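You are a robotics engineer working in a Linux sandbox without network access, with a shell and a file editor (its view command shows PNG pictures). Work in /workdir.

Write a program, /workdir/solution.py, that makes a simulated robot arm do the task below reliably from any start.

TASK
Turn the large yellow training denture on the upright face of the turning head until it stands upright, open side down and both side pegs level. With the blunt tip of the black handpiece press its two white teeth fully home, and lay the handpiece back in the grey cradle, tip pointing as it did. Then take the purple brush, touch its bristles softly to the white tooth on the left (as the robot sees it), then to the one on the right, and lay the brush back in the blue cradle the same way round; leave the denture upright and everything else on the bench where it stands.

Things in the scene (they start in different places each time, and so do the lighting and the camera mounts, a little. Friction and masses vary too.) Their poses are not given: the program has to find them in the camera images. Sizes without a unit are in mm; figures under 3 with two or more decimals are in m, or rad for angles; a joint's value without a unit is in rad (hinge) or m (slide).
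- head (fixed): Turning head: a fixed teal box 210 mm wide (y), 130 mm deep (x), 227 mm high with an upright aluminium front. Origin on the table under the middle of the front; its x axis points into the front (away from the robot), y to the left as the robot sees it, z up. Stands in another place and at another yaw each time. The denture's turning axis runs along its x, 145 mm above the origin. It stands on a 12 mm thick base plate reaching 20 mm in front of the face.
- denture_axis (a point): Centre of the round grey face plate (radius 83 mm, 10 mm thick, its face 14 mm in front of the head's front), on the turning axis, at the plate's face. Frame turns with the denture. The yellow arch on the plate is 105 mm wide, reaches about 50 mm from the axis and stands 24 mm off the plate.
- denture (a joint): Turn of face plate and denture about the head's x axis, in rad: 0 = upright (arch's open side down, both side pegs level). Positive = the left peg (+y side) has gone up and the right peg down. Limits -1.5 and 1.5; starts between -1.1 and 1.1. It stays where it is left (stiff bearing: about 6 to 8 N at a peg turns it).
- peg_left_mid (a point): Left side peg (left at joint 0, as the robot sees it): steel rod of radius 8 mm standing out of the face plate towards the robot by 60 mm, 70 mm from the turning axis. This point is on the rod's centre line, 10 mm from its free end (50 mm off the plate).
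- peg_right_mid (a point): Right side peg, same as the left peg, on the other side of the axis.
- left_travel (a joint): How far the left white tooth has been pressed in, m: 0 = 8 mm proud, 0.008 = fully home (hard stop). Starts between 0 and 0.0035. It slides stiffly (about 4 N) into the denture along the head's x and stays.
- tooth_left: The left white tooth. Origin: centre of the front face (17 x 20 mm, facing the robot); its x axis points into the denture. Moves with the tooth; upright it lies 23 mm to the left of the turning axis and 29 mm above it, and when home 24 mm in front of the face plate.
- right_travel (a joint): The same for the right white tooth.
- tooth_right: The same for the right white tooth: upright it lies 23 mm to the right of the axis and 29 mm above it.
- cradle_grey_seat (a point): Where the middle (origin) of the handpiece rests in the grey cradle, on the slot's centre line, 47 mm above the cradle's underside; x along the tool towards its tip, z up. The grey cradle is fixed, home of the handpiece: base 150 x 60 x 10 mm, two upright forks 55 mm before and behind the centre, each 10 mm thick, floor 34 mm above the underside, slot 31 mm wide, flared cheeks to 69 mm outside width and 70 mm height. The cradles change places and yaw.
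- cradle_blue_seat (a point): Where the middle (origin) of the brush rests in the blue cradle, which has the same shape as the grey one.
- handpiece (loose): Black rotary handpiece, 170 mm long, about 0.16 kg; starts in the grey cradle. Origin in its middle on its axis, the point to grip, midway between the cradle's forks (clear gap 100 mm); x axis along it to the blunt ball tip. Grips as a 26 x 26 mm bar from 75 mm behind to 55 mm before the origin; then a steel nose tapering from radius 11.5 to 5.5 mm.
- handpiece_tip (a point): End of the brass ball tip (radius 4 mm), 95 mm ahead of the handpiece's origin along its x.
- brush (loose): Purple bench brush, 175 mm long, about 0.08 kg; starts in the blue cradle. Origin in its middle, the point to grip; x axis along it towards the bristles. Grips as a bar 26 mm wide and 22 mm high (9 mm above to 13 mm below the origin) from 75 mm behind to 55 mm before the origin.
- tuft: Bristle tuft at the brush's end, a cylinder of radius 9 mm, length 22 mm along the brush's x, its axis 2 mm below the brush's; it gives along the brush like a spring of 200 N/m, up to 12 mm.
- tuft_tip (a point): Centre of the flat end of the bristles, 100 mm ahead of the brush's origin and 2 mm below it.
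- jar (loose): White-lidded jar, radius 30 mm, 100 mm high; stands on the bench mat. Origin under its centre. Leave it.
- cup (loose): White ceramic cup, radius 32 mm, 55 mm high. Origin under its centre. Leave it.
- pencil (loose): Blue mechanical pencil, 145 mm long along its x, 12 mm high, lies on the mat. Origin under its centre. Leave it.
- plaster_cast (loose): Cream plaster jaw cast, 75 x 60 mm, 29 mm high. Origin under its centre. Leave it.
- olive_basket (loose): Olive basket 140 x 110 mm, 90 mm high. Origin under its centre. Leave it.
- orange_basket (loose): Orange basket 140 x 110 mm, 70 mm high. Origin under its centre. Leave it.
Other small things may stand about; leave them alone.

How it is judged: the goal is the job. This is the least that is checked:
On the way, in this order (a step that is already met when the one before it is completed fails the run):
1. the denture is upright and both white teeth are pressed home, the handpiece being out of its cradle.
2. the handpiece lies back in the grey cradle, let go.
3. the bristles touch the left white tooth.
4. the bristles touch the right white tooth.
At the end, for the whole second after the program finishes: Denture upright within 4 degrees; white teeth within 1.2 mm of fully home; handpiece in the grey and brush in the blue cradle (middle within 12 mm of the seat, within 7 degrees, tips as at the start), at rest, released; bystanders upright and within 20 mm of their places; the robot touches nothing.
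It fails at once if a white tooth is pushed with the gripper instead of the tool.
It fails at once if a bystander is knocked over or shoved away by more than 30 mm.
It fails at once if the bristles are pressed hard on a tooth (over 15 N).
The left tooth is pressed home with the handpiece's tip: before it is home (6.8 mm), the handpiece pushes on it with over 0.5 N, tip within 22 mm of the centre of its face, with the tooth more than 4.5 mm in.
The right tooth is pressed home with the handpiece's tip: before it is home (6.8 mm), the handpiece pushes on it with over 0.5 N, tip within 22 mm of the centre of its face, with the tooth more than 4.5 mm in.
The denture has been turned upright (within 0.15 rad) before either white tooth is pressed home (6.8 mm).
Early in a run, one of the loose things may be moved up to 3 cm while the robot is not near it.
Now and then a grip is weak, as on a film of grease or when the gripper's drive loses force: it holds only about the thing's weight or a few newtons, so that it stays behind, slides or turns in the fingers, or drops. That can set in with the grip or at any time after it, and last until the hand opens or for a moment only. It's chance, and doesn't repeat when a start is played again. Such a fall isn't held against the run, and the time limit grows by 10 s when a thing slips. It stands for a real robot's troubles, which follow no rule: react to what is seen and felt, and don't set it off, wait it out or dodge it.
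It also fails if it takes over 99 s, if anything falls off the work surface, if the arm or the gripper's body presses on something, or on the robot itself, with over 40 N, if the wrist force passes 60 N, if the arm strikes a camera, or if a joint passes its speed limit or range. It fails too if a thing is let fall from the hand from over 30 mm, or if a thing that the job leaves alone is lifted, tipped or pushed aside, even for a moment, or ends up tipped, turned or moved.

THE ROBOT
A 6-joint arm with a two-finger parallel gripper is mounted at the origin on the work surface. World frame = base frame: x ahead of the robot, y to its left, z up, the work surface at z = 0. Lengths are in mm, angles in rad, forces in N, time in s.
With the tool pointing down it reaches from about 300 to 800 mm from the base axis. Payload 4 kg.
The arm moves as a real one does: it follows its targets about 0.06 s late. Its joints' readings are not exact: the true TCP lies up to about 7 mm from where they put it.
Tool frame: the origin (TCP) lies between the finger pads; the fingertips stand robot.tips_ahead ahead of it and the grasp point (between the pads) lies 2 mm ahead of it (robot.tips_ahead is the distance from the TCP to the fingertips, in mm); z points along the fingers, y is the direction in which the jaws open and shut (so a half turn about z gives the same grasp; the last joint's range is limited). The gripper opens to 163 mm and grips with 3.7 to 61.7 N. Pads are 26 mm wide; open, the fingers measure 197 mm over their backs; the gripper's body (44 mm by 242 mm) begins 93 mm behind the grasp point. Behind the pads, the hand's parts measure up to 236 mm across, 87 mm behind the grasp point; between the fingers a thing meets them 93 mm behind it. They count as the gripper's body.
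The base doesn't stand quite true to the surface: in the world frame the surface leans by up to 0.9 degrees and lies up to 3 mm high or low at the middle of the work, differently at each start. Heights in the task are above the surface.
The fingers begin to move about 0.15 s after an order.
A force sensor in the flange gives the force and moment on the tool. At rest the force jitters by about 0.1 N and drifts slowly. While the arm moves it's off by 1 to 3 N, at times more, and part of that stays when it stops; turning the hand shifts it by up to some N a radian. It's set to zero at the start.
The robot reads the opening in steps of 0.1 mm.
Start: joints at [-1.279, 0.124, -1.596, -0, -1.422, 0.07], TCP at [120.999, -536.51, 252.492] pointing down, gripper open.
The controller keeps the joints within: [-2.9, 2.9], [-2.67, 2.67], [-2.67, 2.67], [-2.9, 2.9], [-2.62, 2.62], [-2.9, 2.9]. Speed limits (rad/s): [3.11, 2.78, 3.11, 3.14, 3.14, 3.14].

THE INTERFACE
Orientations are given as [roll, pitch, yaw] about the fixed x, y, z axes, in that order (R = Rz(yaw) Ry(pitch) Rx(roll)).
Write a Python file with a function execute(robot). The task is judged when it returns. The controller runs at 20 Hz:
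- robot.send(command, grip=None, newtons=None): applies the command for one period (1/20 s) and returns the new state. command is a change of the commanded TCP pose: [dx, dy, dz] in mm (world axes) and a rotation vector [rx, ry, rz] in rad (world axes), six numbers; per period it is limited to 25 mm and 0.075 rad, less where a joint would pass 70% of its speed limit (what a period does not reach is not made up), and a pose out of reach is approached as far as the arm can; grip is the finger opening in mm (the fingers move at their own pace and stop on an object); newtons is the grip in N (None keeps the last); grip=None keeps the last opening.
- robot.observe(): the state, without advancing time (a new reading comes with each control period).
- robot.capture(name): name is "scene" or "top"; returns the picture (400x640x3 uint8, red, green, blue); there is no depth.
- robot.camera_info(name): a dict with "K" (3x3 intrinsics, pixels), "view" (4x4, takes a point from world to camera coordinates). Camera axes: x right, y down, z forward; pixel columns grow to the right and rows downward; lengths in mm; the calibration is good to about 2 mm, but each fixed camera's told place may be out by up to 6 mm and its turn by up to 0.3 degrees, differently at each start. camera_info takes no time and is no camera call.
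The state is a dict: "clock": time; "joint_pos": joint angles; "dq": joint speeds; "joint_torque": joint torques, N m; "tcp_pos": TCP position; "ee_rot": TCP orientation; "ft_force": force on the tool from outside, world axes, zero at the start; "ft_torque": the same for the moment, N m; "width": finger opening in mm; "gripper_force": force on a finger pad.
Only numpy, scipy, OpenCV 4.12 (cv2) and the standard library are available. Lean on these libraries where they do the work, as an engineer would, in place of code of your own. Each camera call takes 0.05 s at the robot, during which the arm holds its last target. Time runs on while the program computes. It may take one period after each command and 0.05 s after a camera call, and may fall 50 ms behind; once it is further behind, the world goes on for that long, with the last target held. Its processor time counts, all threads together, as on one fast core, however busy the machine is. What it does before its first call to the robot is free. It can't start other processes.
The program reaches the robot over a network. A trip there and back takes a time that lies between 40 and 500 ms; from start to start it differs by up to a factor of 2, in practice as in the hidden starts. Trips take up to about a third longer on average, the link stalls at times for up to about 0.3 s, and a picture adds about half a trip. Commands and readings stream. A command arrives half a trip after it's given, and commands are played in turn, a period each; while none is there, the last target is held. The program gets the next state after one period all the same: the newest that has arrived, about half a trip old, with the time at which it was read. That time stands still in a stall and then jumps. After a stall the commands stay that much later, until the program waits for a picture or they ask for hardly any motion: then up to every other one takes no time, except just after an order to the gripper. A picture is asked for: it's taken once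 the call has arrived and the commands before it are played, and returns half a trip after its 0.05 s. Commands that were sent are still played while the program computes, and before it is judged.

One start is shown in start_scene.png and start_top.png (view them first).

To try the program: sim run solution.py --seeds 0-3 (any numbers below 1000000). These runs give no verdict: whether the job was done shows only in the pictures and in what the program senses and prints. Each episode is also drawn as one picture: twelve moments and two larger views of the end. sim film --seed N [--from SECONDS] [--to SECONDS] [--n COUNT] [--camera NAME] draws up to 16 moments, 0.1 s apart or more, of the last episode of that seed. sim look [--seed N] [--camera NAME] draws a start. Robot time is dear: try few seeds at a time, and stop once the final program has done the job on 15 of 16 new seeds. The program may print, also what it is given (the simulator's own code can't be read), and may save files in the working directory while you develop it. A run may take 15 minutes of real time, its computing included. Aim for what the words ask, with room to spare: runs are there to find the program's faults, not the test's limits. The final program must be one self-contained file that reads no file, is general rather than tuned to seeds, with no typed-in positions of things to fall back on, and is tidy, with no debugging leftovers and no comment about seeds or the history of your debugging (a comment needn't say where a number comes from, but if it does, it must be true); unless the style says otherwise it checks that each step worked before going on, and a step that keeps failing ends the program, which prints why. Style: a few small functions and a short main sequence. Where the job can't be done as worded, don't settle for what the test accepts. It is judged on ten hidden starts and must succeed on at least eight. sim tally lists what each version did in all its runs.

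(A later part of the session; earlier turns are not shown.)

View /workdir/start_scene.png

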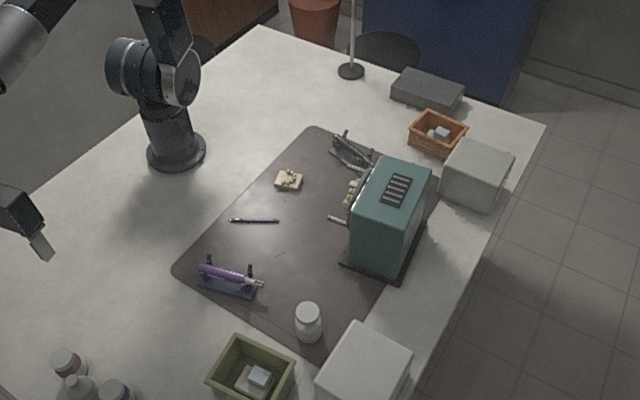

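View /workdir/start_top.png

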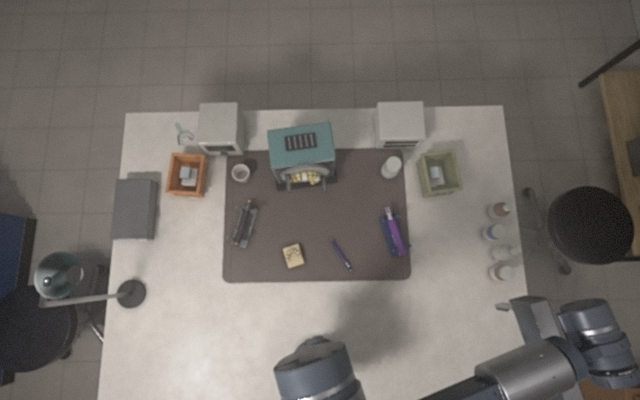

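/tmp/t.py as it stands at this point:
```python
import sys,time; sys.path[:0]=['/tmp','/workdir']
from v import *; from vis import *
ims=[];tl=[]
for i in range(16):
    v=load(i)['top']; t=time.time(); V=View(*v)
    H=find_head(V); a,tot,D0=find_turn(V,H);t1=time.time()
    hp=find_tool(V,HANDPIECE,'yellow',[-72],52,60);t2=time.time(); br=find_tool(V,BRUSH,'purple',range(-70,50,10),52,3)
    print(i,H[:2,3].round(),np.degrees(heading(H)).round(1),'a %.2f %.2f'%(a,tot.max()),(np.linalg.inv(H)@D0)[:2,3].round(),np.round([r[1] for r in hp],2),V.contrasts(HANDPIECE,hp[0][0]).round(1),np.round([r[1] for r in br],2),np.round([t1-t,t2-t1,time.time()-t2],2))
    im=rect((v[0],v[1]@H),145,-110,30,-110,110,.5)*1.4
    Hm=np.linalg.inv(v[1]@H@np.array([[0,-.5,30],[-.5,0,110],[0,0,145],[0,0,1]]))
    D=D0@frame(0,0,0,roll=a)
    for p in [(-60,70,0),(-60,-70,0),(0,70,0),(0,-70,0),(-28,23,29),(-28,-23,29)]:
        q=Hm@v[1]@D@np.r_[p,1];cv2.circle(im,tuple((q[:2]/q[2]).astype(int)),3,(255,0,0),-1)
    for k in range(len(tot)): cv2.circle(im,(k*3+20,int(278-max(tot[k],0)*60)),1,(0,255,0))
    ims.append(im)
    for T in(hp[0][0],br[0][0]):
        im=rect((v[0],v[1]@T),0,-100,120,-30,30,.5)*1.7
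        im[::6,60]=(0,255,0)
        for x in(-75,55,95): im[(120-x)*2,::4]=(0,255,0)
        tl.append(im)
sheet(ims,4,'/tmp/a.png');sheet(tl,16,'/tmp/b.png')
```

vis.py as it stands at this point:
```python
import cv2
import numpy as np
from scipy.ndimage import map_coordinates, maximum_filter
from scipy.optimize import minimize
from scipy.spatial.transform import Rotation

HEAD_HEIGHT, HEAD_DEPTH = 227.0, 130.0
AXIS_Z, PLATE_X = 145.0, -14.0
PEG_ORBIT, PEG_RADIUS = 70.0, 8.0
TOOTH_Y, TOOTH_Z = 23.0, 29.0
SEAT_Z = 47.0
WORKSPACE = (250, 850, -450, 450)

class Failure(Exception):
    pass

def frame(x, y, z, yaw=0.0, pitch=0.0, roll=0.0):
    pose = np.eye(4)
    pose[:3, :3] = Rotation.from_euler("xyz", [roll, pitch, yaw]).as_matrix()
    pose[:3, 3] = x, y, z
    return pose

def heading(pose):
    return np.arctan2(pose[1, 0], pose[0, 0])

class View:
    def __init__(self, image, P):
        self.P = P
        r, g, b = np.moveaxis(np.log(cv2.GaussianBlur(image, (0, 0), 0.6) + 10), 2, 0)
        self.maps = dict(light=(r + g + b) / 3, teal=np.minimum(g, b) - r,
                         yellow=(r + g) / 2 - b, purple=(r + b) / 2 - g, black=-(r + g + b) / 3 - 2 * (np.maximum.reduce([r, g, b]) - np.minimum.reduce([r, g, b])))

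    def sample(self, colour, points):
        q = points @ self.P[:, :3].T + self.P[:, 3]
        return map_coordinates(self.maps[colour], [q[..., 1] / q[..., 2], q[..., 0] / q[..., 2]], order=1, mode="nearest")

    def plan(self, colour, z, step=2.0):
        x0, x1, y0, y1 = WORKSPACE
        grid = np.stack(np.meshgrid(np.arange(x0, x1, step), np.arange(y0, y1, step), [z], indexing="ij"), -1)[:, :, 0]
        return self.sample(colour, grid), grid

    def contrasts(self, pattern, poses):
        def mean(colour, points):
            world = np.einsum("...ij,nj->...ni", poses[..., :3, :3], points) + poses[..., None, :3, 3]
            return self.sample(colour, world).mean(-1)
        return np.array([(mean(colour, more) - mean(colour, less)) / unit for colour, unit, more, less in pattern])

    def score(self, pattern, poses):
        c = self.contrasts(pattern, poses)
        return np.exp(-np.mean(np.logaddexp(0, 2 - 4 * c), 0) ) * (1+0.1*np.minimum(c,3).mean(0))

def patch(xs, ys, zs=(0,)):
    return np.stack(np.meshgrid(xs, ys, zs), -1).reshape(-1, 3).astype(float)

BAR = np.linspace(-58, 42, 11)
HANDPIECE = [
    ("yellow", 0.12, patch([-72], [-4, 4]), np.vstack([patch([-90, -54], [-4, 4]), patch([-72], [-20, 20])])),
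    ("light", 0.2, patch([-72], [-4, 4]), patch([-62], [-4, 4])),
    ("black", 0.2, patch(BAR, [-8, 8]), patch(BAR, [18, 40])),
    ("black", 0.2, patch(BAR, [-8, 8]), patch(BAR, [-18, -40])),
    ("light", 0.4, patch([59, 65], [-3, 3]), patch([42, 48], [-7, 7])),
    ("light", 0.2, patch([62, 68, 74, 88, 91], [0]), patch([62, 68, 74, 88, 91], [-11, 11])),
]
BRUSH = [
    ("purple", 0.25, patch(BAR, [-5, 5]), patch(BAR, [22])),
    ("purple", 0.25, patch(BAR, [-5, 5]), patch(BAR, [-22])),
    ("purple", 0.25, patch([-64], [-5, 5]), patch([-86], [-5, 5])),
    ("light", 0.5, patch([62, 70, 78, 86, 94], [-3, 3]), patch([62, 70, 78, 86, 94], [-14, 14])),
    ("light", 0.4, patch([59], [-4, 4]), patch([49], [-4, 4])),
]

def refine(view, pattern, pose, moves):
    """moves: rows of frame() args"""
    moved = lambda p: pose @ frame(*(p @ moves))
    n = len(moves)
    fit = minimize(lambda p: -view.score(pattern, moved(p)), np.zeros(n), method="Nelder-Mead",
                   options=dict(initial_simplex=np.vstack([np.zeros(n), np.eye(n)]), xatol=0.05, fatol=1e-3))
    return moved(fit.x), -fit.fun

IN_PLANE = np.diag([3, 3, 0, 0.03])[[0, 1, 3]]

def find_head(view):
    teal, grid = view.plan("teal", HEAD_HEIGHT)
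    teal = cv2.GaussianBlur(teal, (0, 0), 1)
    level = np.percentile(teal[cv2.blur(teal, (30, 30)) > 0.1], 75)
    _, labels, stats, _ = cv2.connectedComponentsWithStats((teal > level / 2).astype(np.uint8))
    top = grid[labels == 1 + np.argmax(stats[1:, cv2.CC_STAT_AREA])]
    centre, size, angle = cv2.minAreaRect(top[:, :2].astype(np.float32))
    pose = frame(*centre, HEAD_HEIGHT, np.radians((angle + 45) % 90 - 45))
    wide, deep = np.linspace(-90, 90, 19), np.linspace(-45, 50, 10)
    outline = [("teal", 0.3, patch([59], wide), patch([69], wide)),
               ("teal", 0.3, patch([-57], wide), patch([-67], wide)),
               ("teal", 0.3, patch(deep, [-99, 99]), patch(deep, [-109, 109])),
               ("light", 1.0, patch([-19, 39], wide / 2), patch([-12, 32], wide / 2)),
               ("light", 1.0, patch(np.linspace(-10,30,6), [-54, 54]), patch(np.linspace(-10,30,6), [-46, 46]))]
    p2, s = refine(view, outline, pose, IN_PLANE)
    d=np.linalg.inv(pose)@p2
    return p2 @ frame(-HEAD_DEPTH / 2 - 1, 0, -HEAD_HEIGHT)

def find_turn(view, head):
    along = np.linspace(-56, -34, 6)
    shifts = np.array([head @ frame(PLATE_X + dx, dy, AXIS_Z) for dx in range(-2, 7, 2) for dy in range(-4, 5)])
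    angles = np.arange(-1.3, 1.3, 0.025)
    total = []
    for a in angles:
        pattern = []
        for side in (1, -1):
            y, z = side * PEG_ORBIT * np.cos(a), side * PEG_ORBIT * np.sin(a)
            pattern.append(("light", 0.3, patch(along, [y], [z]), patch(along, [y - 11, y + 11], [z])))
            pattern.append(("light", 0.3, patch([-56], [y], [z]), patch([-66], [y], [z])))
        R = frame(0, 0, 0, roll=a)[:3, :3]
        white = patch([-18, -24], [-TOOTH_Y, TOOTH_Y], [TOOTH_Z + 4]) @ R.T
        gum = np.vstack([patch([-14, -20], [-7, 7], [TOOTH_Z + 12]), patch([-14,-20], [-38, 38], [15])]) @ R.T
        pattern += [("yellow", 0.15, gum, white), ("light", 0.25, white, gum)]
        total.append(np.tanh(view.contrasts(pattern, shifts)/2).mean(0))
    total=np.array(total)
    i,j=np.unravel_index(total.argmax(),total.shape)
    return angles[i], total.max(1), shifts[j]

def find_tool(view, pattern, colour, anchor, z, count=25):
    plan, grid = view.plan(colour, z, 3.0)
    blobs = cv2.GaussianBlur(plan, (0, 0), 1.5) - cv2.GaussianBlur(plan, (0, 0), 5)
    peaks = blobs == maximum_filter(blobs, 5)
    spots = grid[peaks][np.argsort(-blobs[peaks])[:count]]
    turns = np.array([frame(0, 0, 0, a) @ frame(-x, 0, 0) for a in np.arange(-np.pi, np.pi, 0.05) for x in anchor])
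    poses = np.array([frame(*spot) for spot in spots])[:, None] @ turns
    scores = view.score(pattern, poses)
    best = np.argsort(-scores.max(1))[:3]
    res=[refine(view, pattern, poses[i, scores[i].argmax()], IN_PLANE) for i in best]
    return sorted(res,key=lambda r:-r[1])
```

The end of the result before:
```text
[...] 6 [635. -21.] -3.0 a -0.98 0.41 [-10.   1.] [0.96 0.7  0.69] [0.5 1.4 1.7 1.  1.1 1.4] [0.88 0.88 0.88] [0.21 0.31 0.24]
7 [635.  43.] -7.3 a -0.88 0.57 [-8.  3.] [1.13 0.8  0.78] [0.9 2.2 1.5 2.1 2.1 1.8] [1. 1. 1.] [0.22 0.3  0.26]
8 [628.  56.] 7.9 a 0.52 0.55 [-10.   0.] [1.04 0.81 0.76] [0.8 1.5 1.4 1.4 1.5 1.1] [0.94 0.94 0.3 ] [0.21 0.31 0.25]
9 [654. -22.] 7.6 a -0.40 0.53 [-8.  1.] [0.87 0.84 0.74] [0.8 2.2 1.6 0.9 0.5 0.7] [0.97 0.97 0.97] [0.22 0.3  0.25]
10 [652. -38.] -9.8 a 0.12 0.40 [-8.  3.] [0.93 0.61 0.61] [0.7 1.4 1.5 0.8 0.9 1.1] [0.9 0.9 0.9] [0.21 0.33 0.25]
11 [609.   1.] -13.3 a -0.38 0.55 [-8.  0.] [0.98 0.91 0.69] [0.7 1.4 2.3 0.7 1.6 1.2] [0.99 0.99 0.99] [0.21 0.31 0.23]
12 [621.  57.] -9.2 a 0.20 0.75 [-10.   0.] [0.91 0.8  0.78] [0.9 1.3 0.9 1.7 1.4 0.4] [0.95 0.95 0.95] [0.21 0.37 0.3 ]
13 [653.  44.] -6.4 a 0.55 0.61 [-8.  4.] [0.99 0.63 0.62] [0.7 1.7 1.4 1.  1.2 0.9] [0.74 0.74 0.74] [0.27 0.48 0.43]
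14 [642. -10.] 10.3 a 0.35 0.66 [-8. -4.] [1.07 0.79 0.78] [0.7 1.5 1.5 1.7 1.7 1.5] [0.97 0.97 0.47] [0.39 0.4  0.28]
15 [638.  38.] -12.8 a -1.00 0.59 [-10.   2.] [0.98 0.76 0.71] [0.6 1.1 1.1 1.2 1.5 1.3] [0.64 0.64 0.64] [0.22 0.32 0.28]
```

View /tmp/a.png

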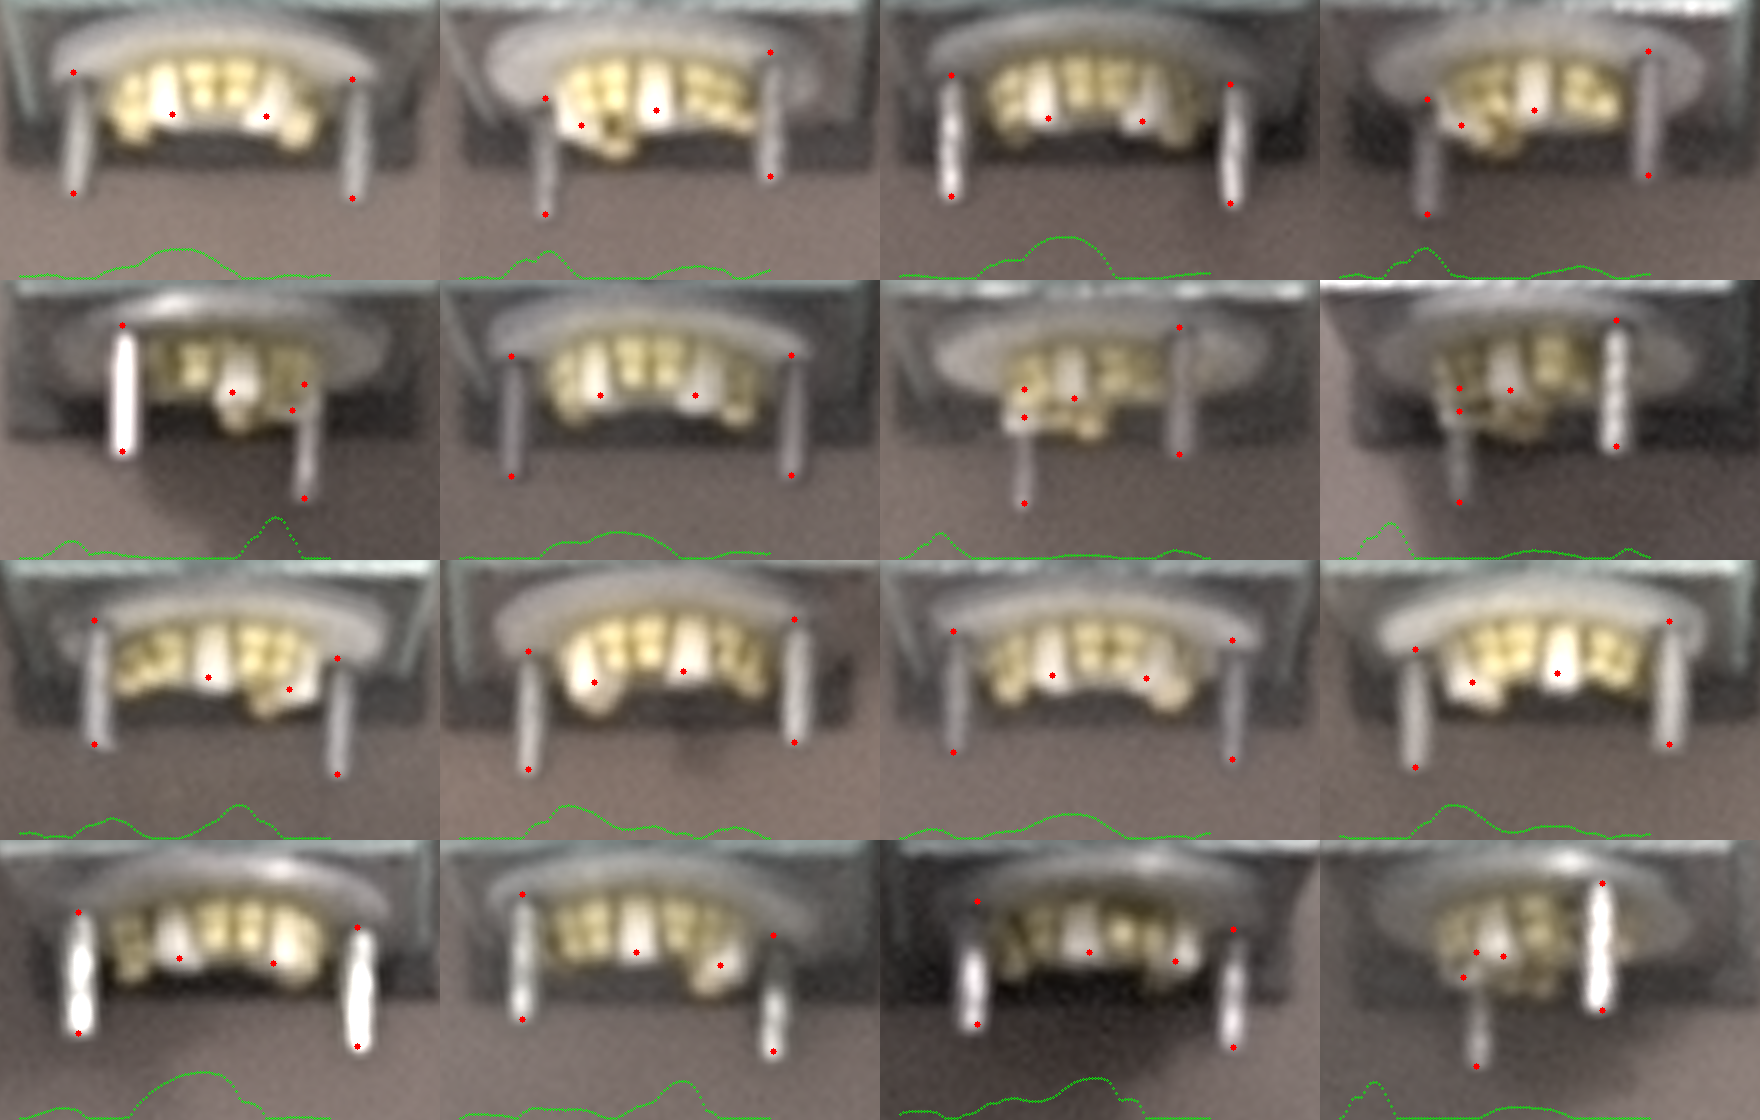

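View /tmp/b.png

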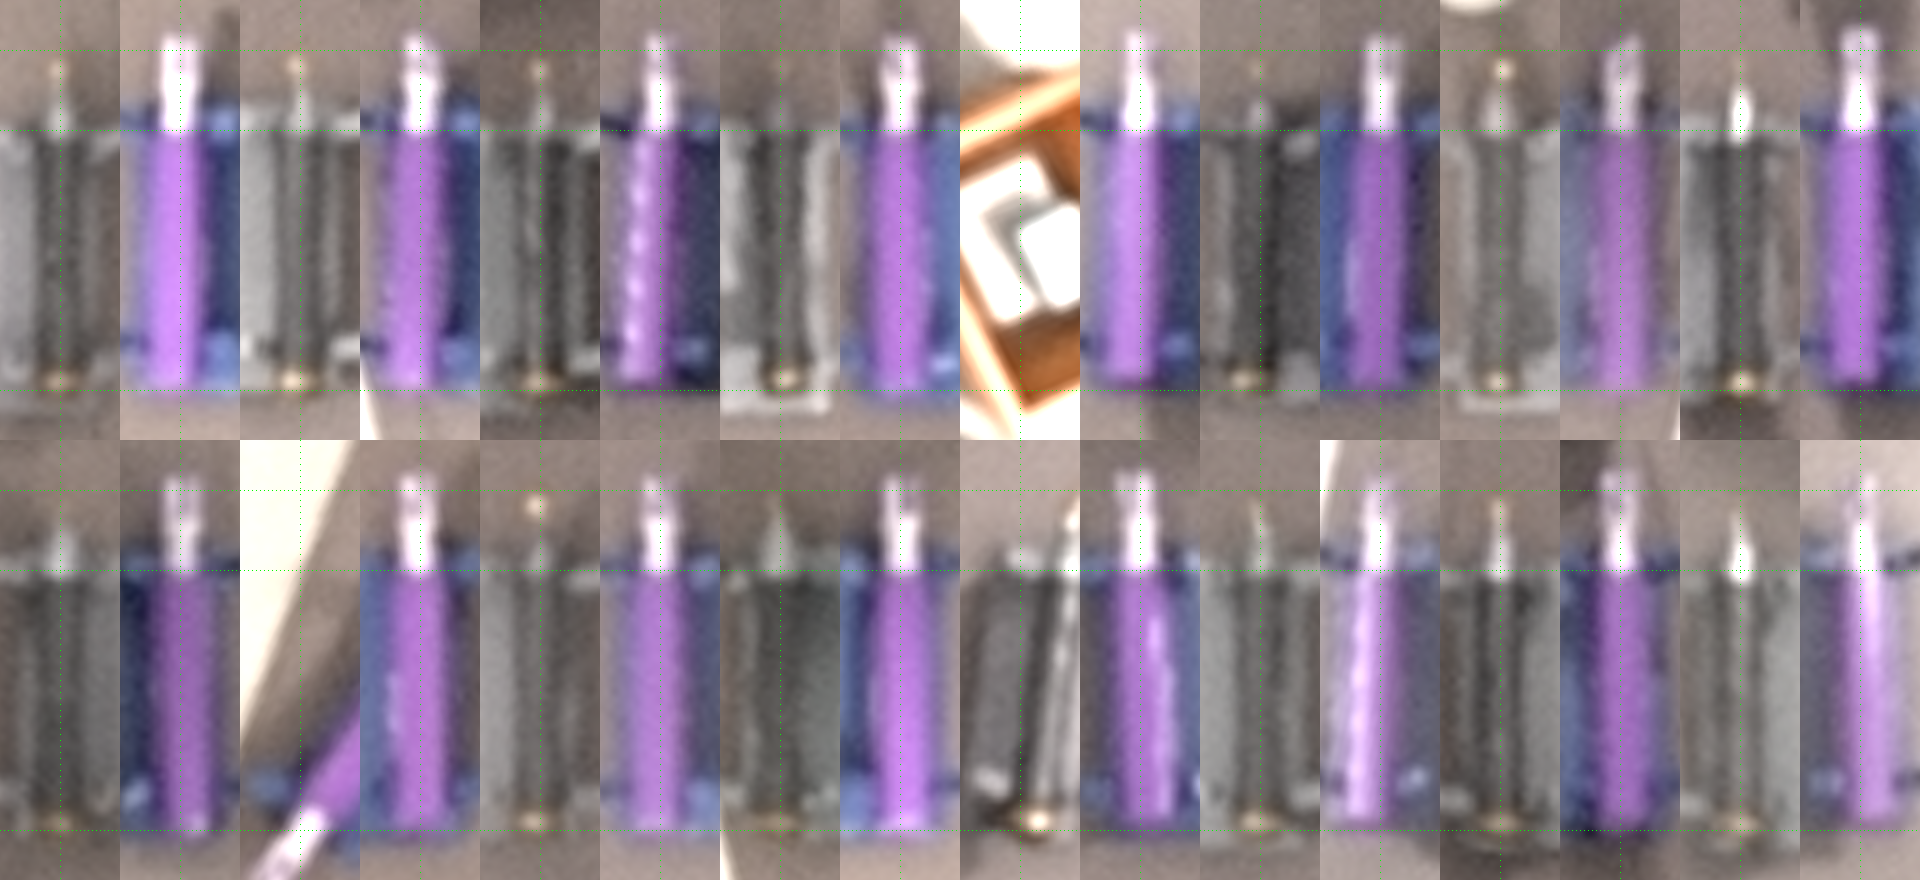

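```bash
cd /workdir; python3 - <<'E'
s=open('vis.py').read()
a=s.index('BAR =');b=s.index('def refine')
s=s[:a]+'''BAR = np.linspace(-58, 42, 11)
HANDPIECE = [
    ("yellow", 0.08, patch([-70], [-4, 4]), np.vstack([patch([-88, -52], [-4, 4]), patch([-70], [-20, 20])])),
    ("yellow", 0.12, patch([-70], [-4, 4]), patch(BAR, [0])),
    ("light", 0.25, patch([-70], [-6, 0, 6]), patch([-61], [-6, 0, 6])),
    ("black", 0.25, patch(BAR, [-9, 9]), patch(BAR, [-45, -18, 18, 45])),
    ("red", 0.06, patch(BAR, [-55, 55]), patch(BAR, [-9, 0, 9])),
    ("light", 0.4, patch([59, 65], [-3, 3]), patch([42, 48], [-7, 7])),
    ("light", 0.2, patch([62, 68, 74, 86, 89], [0]), patch([62, 68, 74, 86, 89], [-11, 11])),
]
BRUSH = [
    ("purple", 0.25, patch(BAR, [-5, 5]), patch(BAR, [22])),
    ("purple", 0.25, patch(BAR, [-5, 5]), patch(BAR, [-22])),
    ("purple", 0.25, patch([-64], [-5, 5]), patch([-86], [-5, 5])),
    ("light", 0.5, patch([62, 70, 78, 86, 94], [-3, 3]), patch([62, 70, 78, 86, 94], [-14, 14])),
    ("light", 0.4, patch([58], [-4, 4]), patch([48], [-4, 4])),
]

'''+s[b:]
s=s.replace("black=-","red=r - (g + b) / 2, black=-")
s=s.replace("return np.exp(-np.mean(np.logaddexp(0, 2 - 4 * c), 0) ) * (1+0.1*np.minimum(c,3).mean(0))","return np.mean(1 - np.exp(-1.5 * np.maximum(c, -1)), 0)")
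s=s.replace("    return sorted(res,key=lambda r:-r[1])","""    res=sorted(res,key=lambda r:-r[1])
    pose=res[0][0]
    turns = np.array([pose @ frame(0, 0, 0, a) for a in np.arange(-0.12, 0.12, 0.004)])
    strip = patch(np.arange(-46, 46, 3), np.arange(-30, 31, 1.5))
    light = view.sample("light", np.einsum("kij,nj->kni", turns[:, :3, :3], strip) + pose[:3, 3])
    profile = light.reshape(len(turns), 41, -1).mean(2)
    p2 = turns[np.square(np.diff(profile)).sum(1).argmax()]
    print('  dyaw %.1f'%np.degrees(heading(p2)-heading(pose)),end='')
    res[0]=refine(view, pattern, p2, IN_PLANE[:2])
    return res""")
open('vis.py','w').write(s)
E
python3 /tmp/t.py
```

View /tmp/b.png

```text
  dyaw 2.5  dyaw 0.20 [629.  61.] 13.2 a 0.05 0.48 [-8.  3.] [0.85 0.83 0.77] [2.1 3.8 1.  1.2 4.3 1.6 0.4] [0.79 0.79 0.79] [0.25 1.03 0.29]
  dyaw 0.2  dyaw -0.91 [643. -30.] -13.6 a -0.58 0.45 [-8.  3.] [0.84 0.74 0.7 ] [1.2 1.1 1.4 1.1 1.3 1.2 1.1] [0.78 0.78 0.78] [0.23 0.46 0.28]
  dyaw 0.0  dyaw -3.42 [629. -25.] -11.8 a 0.10 0.68 [-10.   4.] [0.83 0.8  0.74] [1.2 1.1 1.2 0.9 1.5 1.3 1.4] [0.72 0.74 0.57] [0.22 0.49 0.33]
  dyaw -6.9  dyaw -0.53 [646.  -1.] -11.2 a -0.60 0.49 [-8.  3.] [0.79 0.79 0.78] [1.8 4.  0.5 1.4 4.9 1.3 0.2] [0.8 0.8 0.8] [0.23 0.56 0.3 ]
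  dyaw 6.6  dyaw -0.24 [614. -35.] 2.1 a 0.82 0.67 [-8.  1.] [0.79 0.81 0.78] [2.8 4.3 0.4 1.4 4.5 1.6 0.3] [0.76 0.76 0.59] [0.25 0.48 0.33]
  dyaw -0.9  dyaw -1.15 [642.  33.] -6.4 a -0.00 0.43 [-8.  4.] [0.83 0.81 0.72] [1.3 1.1 1.6 1.4 1.2 1.2 0.8] [0.78 0.78 0.78] [0.39 0.49 0.29]
  dyaw -0.7  dyaw 0.26 [635. -21.] -3.0 a -0.98 0.41 [-10.   1.] [0.78 0.72 0.71] [0.8 0.7 1.  1.1 1.1 1.1 1.6] [0.73 0.73 0.73] [0.22 0.45 0.27]
  dyaw 1.1  dyaw 0.57 [635.  44.] -7.6 a -0.88 0.58 [-8.  3.] [0.89 0.78 0.77] [1.3 1.2 1.7 1.3 1.3 2.1 1.8] [0.8 0.8 0.8] [0.22 0.44 0.27]
  dyaw 0.7  dyaw 1.18 [628.  56.] 7.9 a 0.52 0.55 [-10.   0.] [0.84 0.78 0.78] [1.2 1.1 1.1 1.1 1.4 1.6 1.2] [0.76 0.76 0.33] [0.22 0.46 0.28]
  dyaw -0.9  dyaw -0.59 [654. -22.] 7.6 a -0.40 0.53 [-8.  1.] [0.77 0.72 0.71] [1.2 0.9 1.  1.5 1.  1.3 0.5] [0.78 0.78 0.78] [0.22 0.44 0.28]
  dyaw -0.7  dyaw 0.710 [652. -38.] -9.8 a 0.12 0.40 [-8.  3.] [0.79 0.78 0.71] [1.  0.9 1.1 1.  1.2 0.9 1.2] [0.74 0.74 0.74] [0.21 0.45 0.28]
  dyaw -0.2  dyaw -1.811 [609.   1.] -13.3 a -0.38 0.55 [-8.  0.] [0.83 0.8  0.71] [1.1 1.1 1.1 1.3 1.1 1.6 1.3] [0.79 0.79 0.79] [0.21 0.45 0.26]
  dyaw 0.9  dyaw 3.412 [621.  57.] -9.2 a 0.20 0.75 [-10.   0.] [0.83 0.81 0.74] [1.2 1.1 1.5 1.  1.  1.4 1.3] [0.75 0.77 0.77] [0.2  0.49 0.27]
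  dyaw -0.2  dyaw -3.013 [653.  44.] -6.3 a 0.55 0.61 [-8.  4.] [0.81 0.75 0.66] [1.1 0.9 1.3 1.1 1.3 1.2 1. ] [0.62 0.65 0.65] [0.22 0.44 0.26]
  dyaw -0.7  dyaw 1.114 [642. -10.] 10.4 a 0.35 0.66 [-8. -4.] [0.86 0.81 0.79] [1.1 1.  1.2 1.4 1.3 1.7 1.6] [0.77 0.77 0.49] [0.21 0.45 0.28]
  dyaw -0.9  dyaw 0.215 [638.  38.] -12.8 a -1.00 0.59 [-10.   2.] [0.79 0.73 0.67] [0.9 0.8 0.8 1.1 1.  1.7 1.5] [0.6 0.6 0.6] [0.21 0.47 0.29]
```

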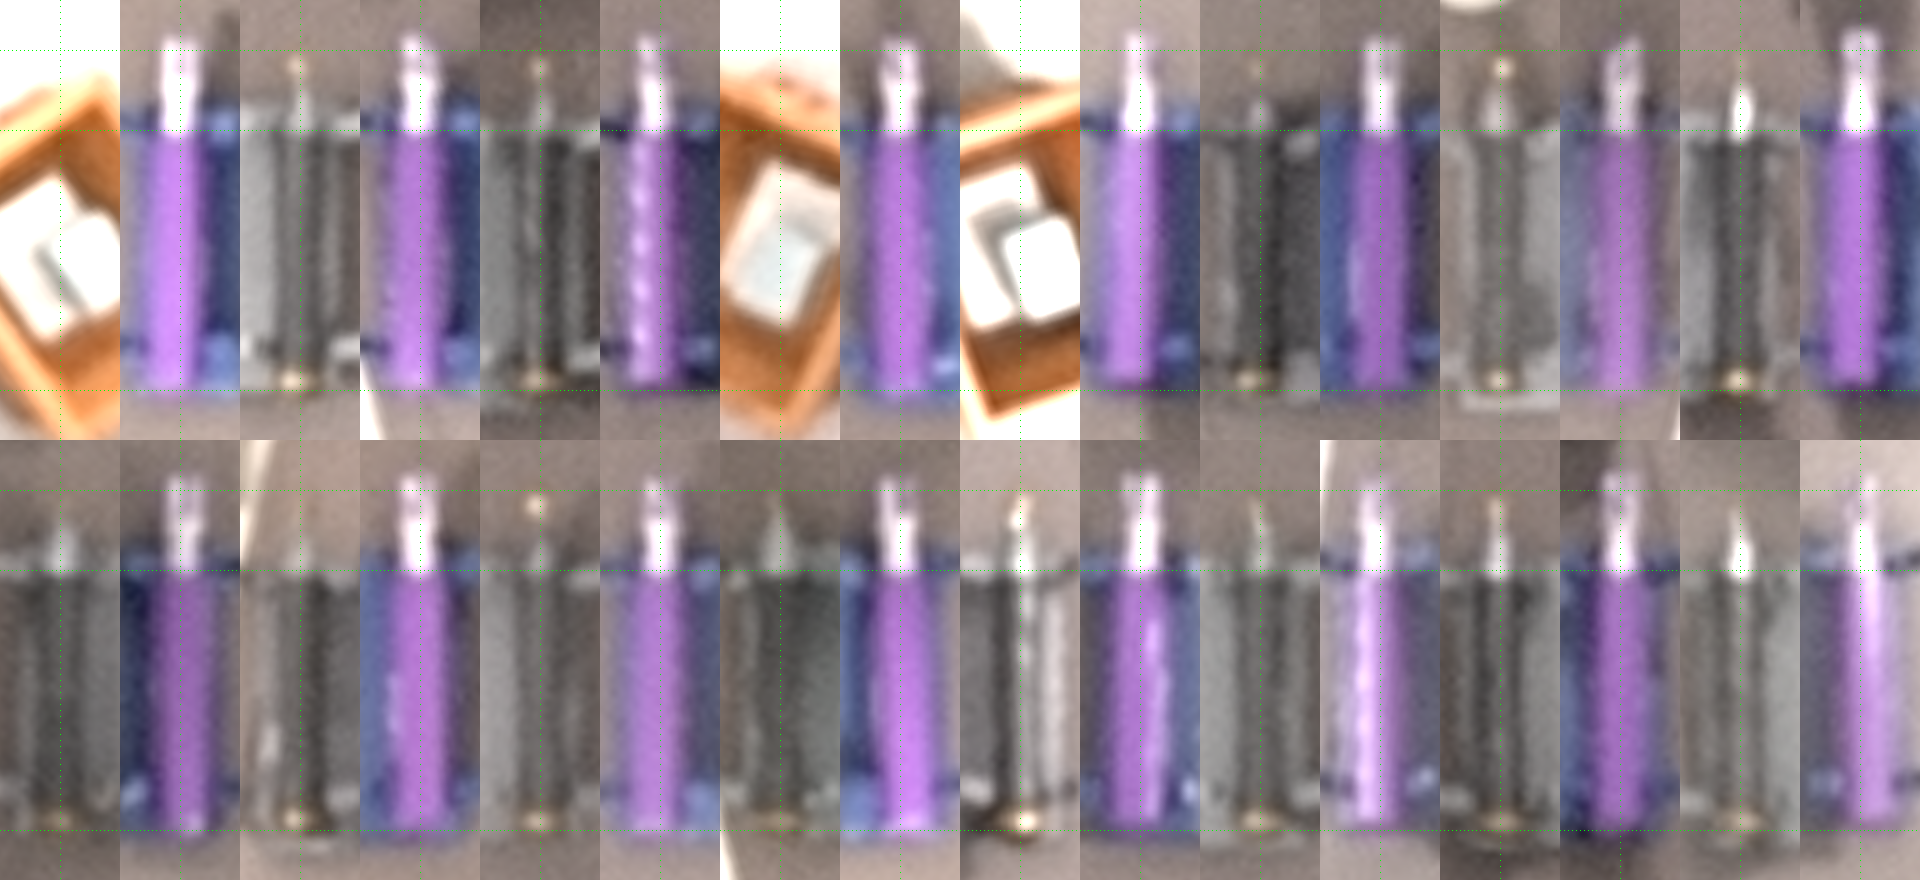

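```bash
cd /workdir; python3 - <<'E'
s=open('vis.py').read()
s=s.replace("peaks = blobs == maximum_filter(blobs, 5)","plain = cv2.GaussianBlur(view.plan('yellow', z, 3.0)[0], (0, 0), 8) < 0.2\n    peaks = plain & (blobs == maximum_filter(blobs, 5))")
s=s.replace("    print('  dyaw %.1f'%np.degrees(heading(p2)-heading(pose)),end='')\n","")
open('vis.py','w').write(s)
E
python3 /tmp/t.py | cut -c1-130; mkdir -p logs; cat > armx.py <<'E'
import pickle,time
LOG=[];PICS=[]
class Arm:
    def __init__(s, robot):
        s.robot=robot; s.state=robot.observe(); s.cmd=np.r_[s.state['tcp_pos'], s.state['ee_rot'][2]]; s.tag=''
    @property
    def pos(s): return s.state['tcp_pos']
    @property
    def force(s): return s.state['ft_force']
    def step(s,d=np.zeros(4),grip=None,newtons=None):
        s.cmd=s.cmd+d
        s.state=s.robot.send([*d[:3],0,0,d[3]],grip,newtons)
        LOG.append((s.tag,s.cmd.copy(),s.state))
    def wait(s,n):
        for _ in range(n): s.step()
    def move(s,pose,speed=300):
        g=np.r_[pose[:3,3],heading(pose)]; a=s.cmd.copy(); D=np.linalg.norm(g[:3]-a[:3])
        T=max(1.57*D/speed,np.sqrt(5*D/1200),1.57*abs(g[3]-a[3])/1.3); n=int(T*20)+1
        for i in range(1,n+1): s.step(a+(g-a)*(1-np.cos(np.pi*i/n))/2-s.cmd)
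    def guard(s,d,dist,v,lim):
        s.wait(8); f0=s.force.copy()
        for i in range(int(dist/v*20)):
            s.step(np.r_[d*v/20,0])
            if np.linalg.norm(s.force-f0)>lim: break
        s.wait(10)
    def look(s,n,k=1):
        im=np.mean([s.robot.capture(n) for _ in range(k)],0).astype(np.float32); c=s.robot.camera_info(n)
        P=c['K']@c['view'][:3]; PICS.append((s.tag,n,im,P,s.cmd.copy()))
        return View(im,P)
def dump(**k): pickle.dump(dict(log=LOG,pics=PICS,**k),open('/workdir/logs/%d.pkl'%(time.time()*1000),'wb'))
E
cat > e1b.py <<'E'
def execute(robot):
    A=Arm(robot); V=A.look('top',2); A.look('scene')
    H=find_head(V); a,_,D=find_turn(V,H); hp=find_tool(V,HANDPIECE,'yellow',[-70],52,30)[0][0]
    print(H[:3,3],heading(H),a,hp[:3,3],heading(hp))
    dn=np.array([0,0,-1.]); hx=H[:3,0]
    A.step(grip=0,newtons=20)
    A.tag='go';A.move(frame(380,-330,300,-.6),450);A.move(H@frame(25,0,265),450)
    A.tag='top';A.guard(dn,40,8,3)
    A.tag='up';A.move(H@frame(25,0,260));A.step(grip=50,newtons=4)
    sd=1 if a>0 else -1; y,z=sd*70*np.cos(a),145+70*abs(np.sin(a))
    A.move(D@frame(-52,y+6,260-145)); A.move(D@frame(-52,y+6,z-145+2));A.wait(8);A.look('scene')
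    A.tag='jaw';A.step(grip=0,newtons=4);A.wait(25)
    A.tag='jawslide';
    for i in range(30): A.step(np.r_[-H[:3,1]*.3,0])
    A.wait(8)
    A.tag='open';A.step(grip=60,newtons=30);A.wait(15)
    A.move(D@frame(-52,y,260-145));A.step(grip=0);A.move(hp@frame(0,0,200));A.move(hp@frame(0,0,40))
    A.tag='tooltop';A.guard(dn,35,8,3); z=A.pos[2]; print('tool top',z-14); hp[2,3]=z-14-13
    A.tag='up';A.move(hp@frame(0,0,35));A.step(grip=60,newtons=4);A.wait(15);A.move(hp@frame(0,5,2));A.wait(8)
    A.tag='jaw2';A.step(grip=0);A.wait(25)
    for i in range(20): A.step(np.r_[-hp[:3,1]*.25,0])
    A.tag='firm';A.step(grip=0,newtons=45);A.wait(15)
    A.tag='lift';A.move(hp@frame(0,0,60));A.wait(10);A.look('scene',2);A.look('top')
    A.tag='carry';A.move(D@frame(-24-95-30,23,31));A.wait(10);A.look('scene',2);A.look('top')
    A.tag='press';A.guard(hx,45,8,10)
    A.tag='back';A.move(D@frame(-24-95-30,23,31));A.wait(10)
    A.move(hp@frame(0,0,60));A.move(hp@frame(0,0,15));A.tag='place';A.guard(dn,20,10,4);A.step(grip=60);A.wait(10)
    dump(H=H,D=D,a=a,hp=hp)
E
cat vis.py armx.py e1b.py > e1.py; sim run e1.py --seeds 1 --film; ls logs pics
```

```text
0 [629.  61.] 13.2 a 0.05 0.48 [-8.  3.] [0.82 0.79 0.73] [1.3 1.  1.2 1.7 0.7 1.4 1.2] [0.79 0.79 0.79] [0.21 0.61 0.31]
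1 [643. -30.] -13.6 a -0.58 0.45 [-8.  3.] [0.84 0.7  0.69] [1.2 1.1 1.4 1.1 1.3 1.2 1.1] [0.78 0.78 0.78] [0.23 0.42 0.26]
2 [629. -25.] -11.8 a 0.10 0.68 [-10.   4.] [0.83 0.8  0.77] [1.2 1.1 1.2 0.9 1.5 1.3 1.4] [0.72 0.74 0.57] [0.2  0.44 0.31]
3 [646.  -1.] -11.2 a -0.60 0.49 [-8.  3.] [0.79 0.67 0.63] [1.3 0.9 1.3 1.8 1.4 0.9 0.5] [0.8 0.8 0.8] [0.2  0.52 0.25]
4 [614. -35.] 2.1 a 0.82 0.67 [-8.  1.] [0.8  0.78 0.74] [1.1 1.  1.1 0.7 1.  1.3 2. ] [0.76 0.76 0.59] [0.2  0.42 0.29]
5 [642.  33.] -6.4 a -0.00 0.43 [-8.  4.] [0.83 0.66 0.64] [1.3 1.1 1.6 1.4 1.2 1.2 0.8] [0.78 0.78 0.78] [0.2  0.44 0.26]
6 [635. -21.] -3.0 a -0.98 0.41 [-10.   1.] [0.78 0.64 0.6 ] [0.8 0.7 1.  1.1 1.1 1.1 1.6] [0.73 0.73 0.73] [0.23 0.56 0.29]
7 [635.  44.] -7.6 a -0.88 0.58 [-8.  3.] [0.89 0.68 0.62] [1.3 1.2 1.7 1.3 1.3 2.1 1.8] [0.8 0.8 0.8] [0.22 0.61 0.3 ]
8 [628.  56.] 7.9 a 0.52 0.55 [-10.   0.] [0.84 0.78 0.68] [1.2 1.1 1.1 1.1 1.4 1.6 1.2] [0.76 0.76 0.33] [0.2  0.44 0.3 ]
9 [654. -22.] 7.6 a -0.40 0.53 [-8.  1.] [0.77 0.6  0.6 ] [1.2 0.9 1.  1.5 1.  1.3 0.5] [0.78 0.78 0.78] [0.22 0.49 0.29]
10 [652. -38.] -9.8 a 0.12 0.40 [-8.  3.] [0.79 0.78 0.69] [1.  0.9 1.1 1.  1.2 0.9 1.2] [0.74 0.74 0.74] [0.22 0.44 0.29]
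11 [609.   1.] -13.3 a -0.38 0.55 [-8.  0.] [0.83 0.71 0.64] [1.1 1.1 1.1 1.3 1.1 1.6 1.3] [0.79 0.79 0.79] [0.23 0.47 0.28]
12 [621.  57.] -9.2 a 0.20 0.75 [-10.   0.] [0.83 0.65 0.65] [1.2 1.1 1.5 1.  1.  1.4 1.3] [0.75 0.77 0.77] [0.2  0.46 0.26]
13 [653.  44.] -6.3 a 0.55 0.61 [-8.  4.] [0.81 0.67 0.65] [1.1 0.9 1.3 1.1 1.3 1.2 1. ] [0.62 0.65 0.65] [0.2  0.45 0.28]
14 [642. -10.] 10.4 a 0.35 0.66 [-8. -4.] [0.86 0.72 0.66] [1.1 1.  1.2 1.4 1.3 1.7 1.6] [0.77 0.77 0.49] [0.22 0.53 0.31]
15 [638.  38.] -12.8 a -1.00 0.59 [-10.   2.] [0.79 0.67 0.6 ] [0.9 0.8 0.8 1.1 1.  1.7 1.5] [0.6 0.6 0.6] [0.22 0.47 0.29]
seed 1: stopped at 40.88 s: the force at the wrist passed 60 N (40.88 s, 0.38 s of it while the program computed)
  peaks (forces smoothed over 0.04 s; joint_speed as a share of its limit): {'wrist_N': 61.86, 'joint_speed': 0.28}
  printed:
    [6.29055502e+02 6.12079508e+01 2.84217094e-14] 0.23166125467136303 0.04999999999999516 [ 467.34932431 -273.66934481   52.        ] -0.06866988199488055
    tool top 59.14576807698754
seed 1 drawn, picture: /workdir/pics/film_17_1.png
1 run
logs:

pics:
film_17_1.png
look_1.png
look_2.png
```

View /workdir/pics/film_17_1.png

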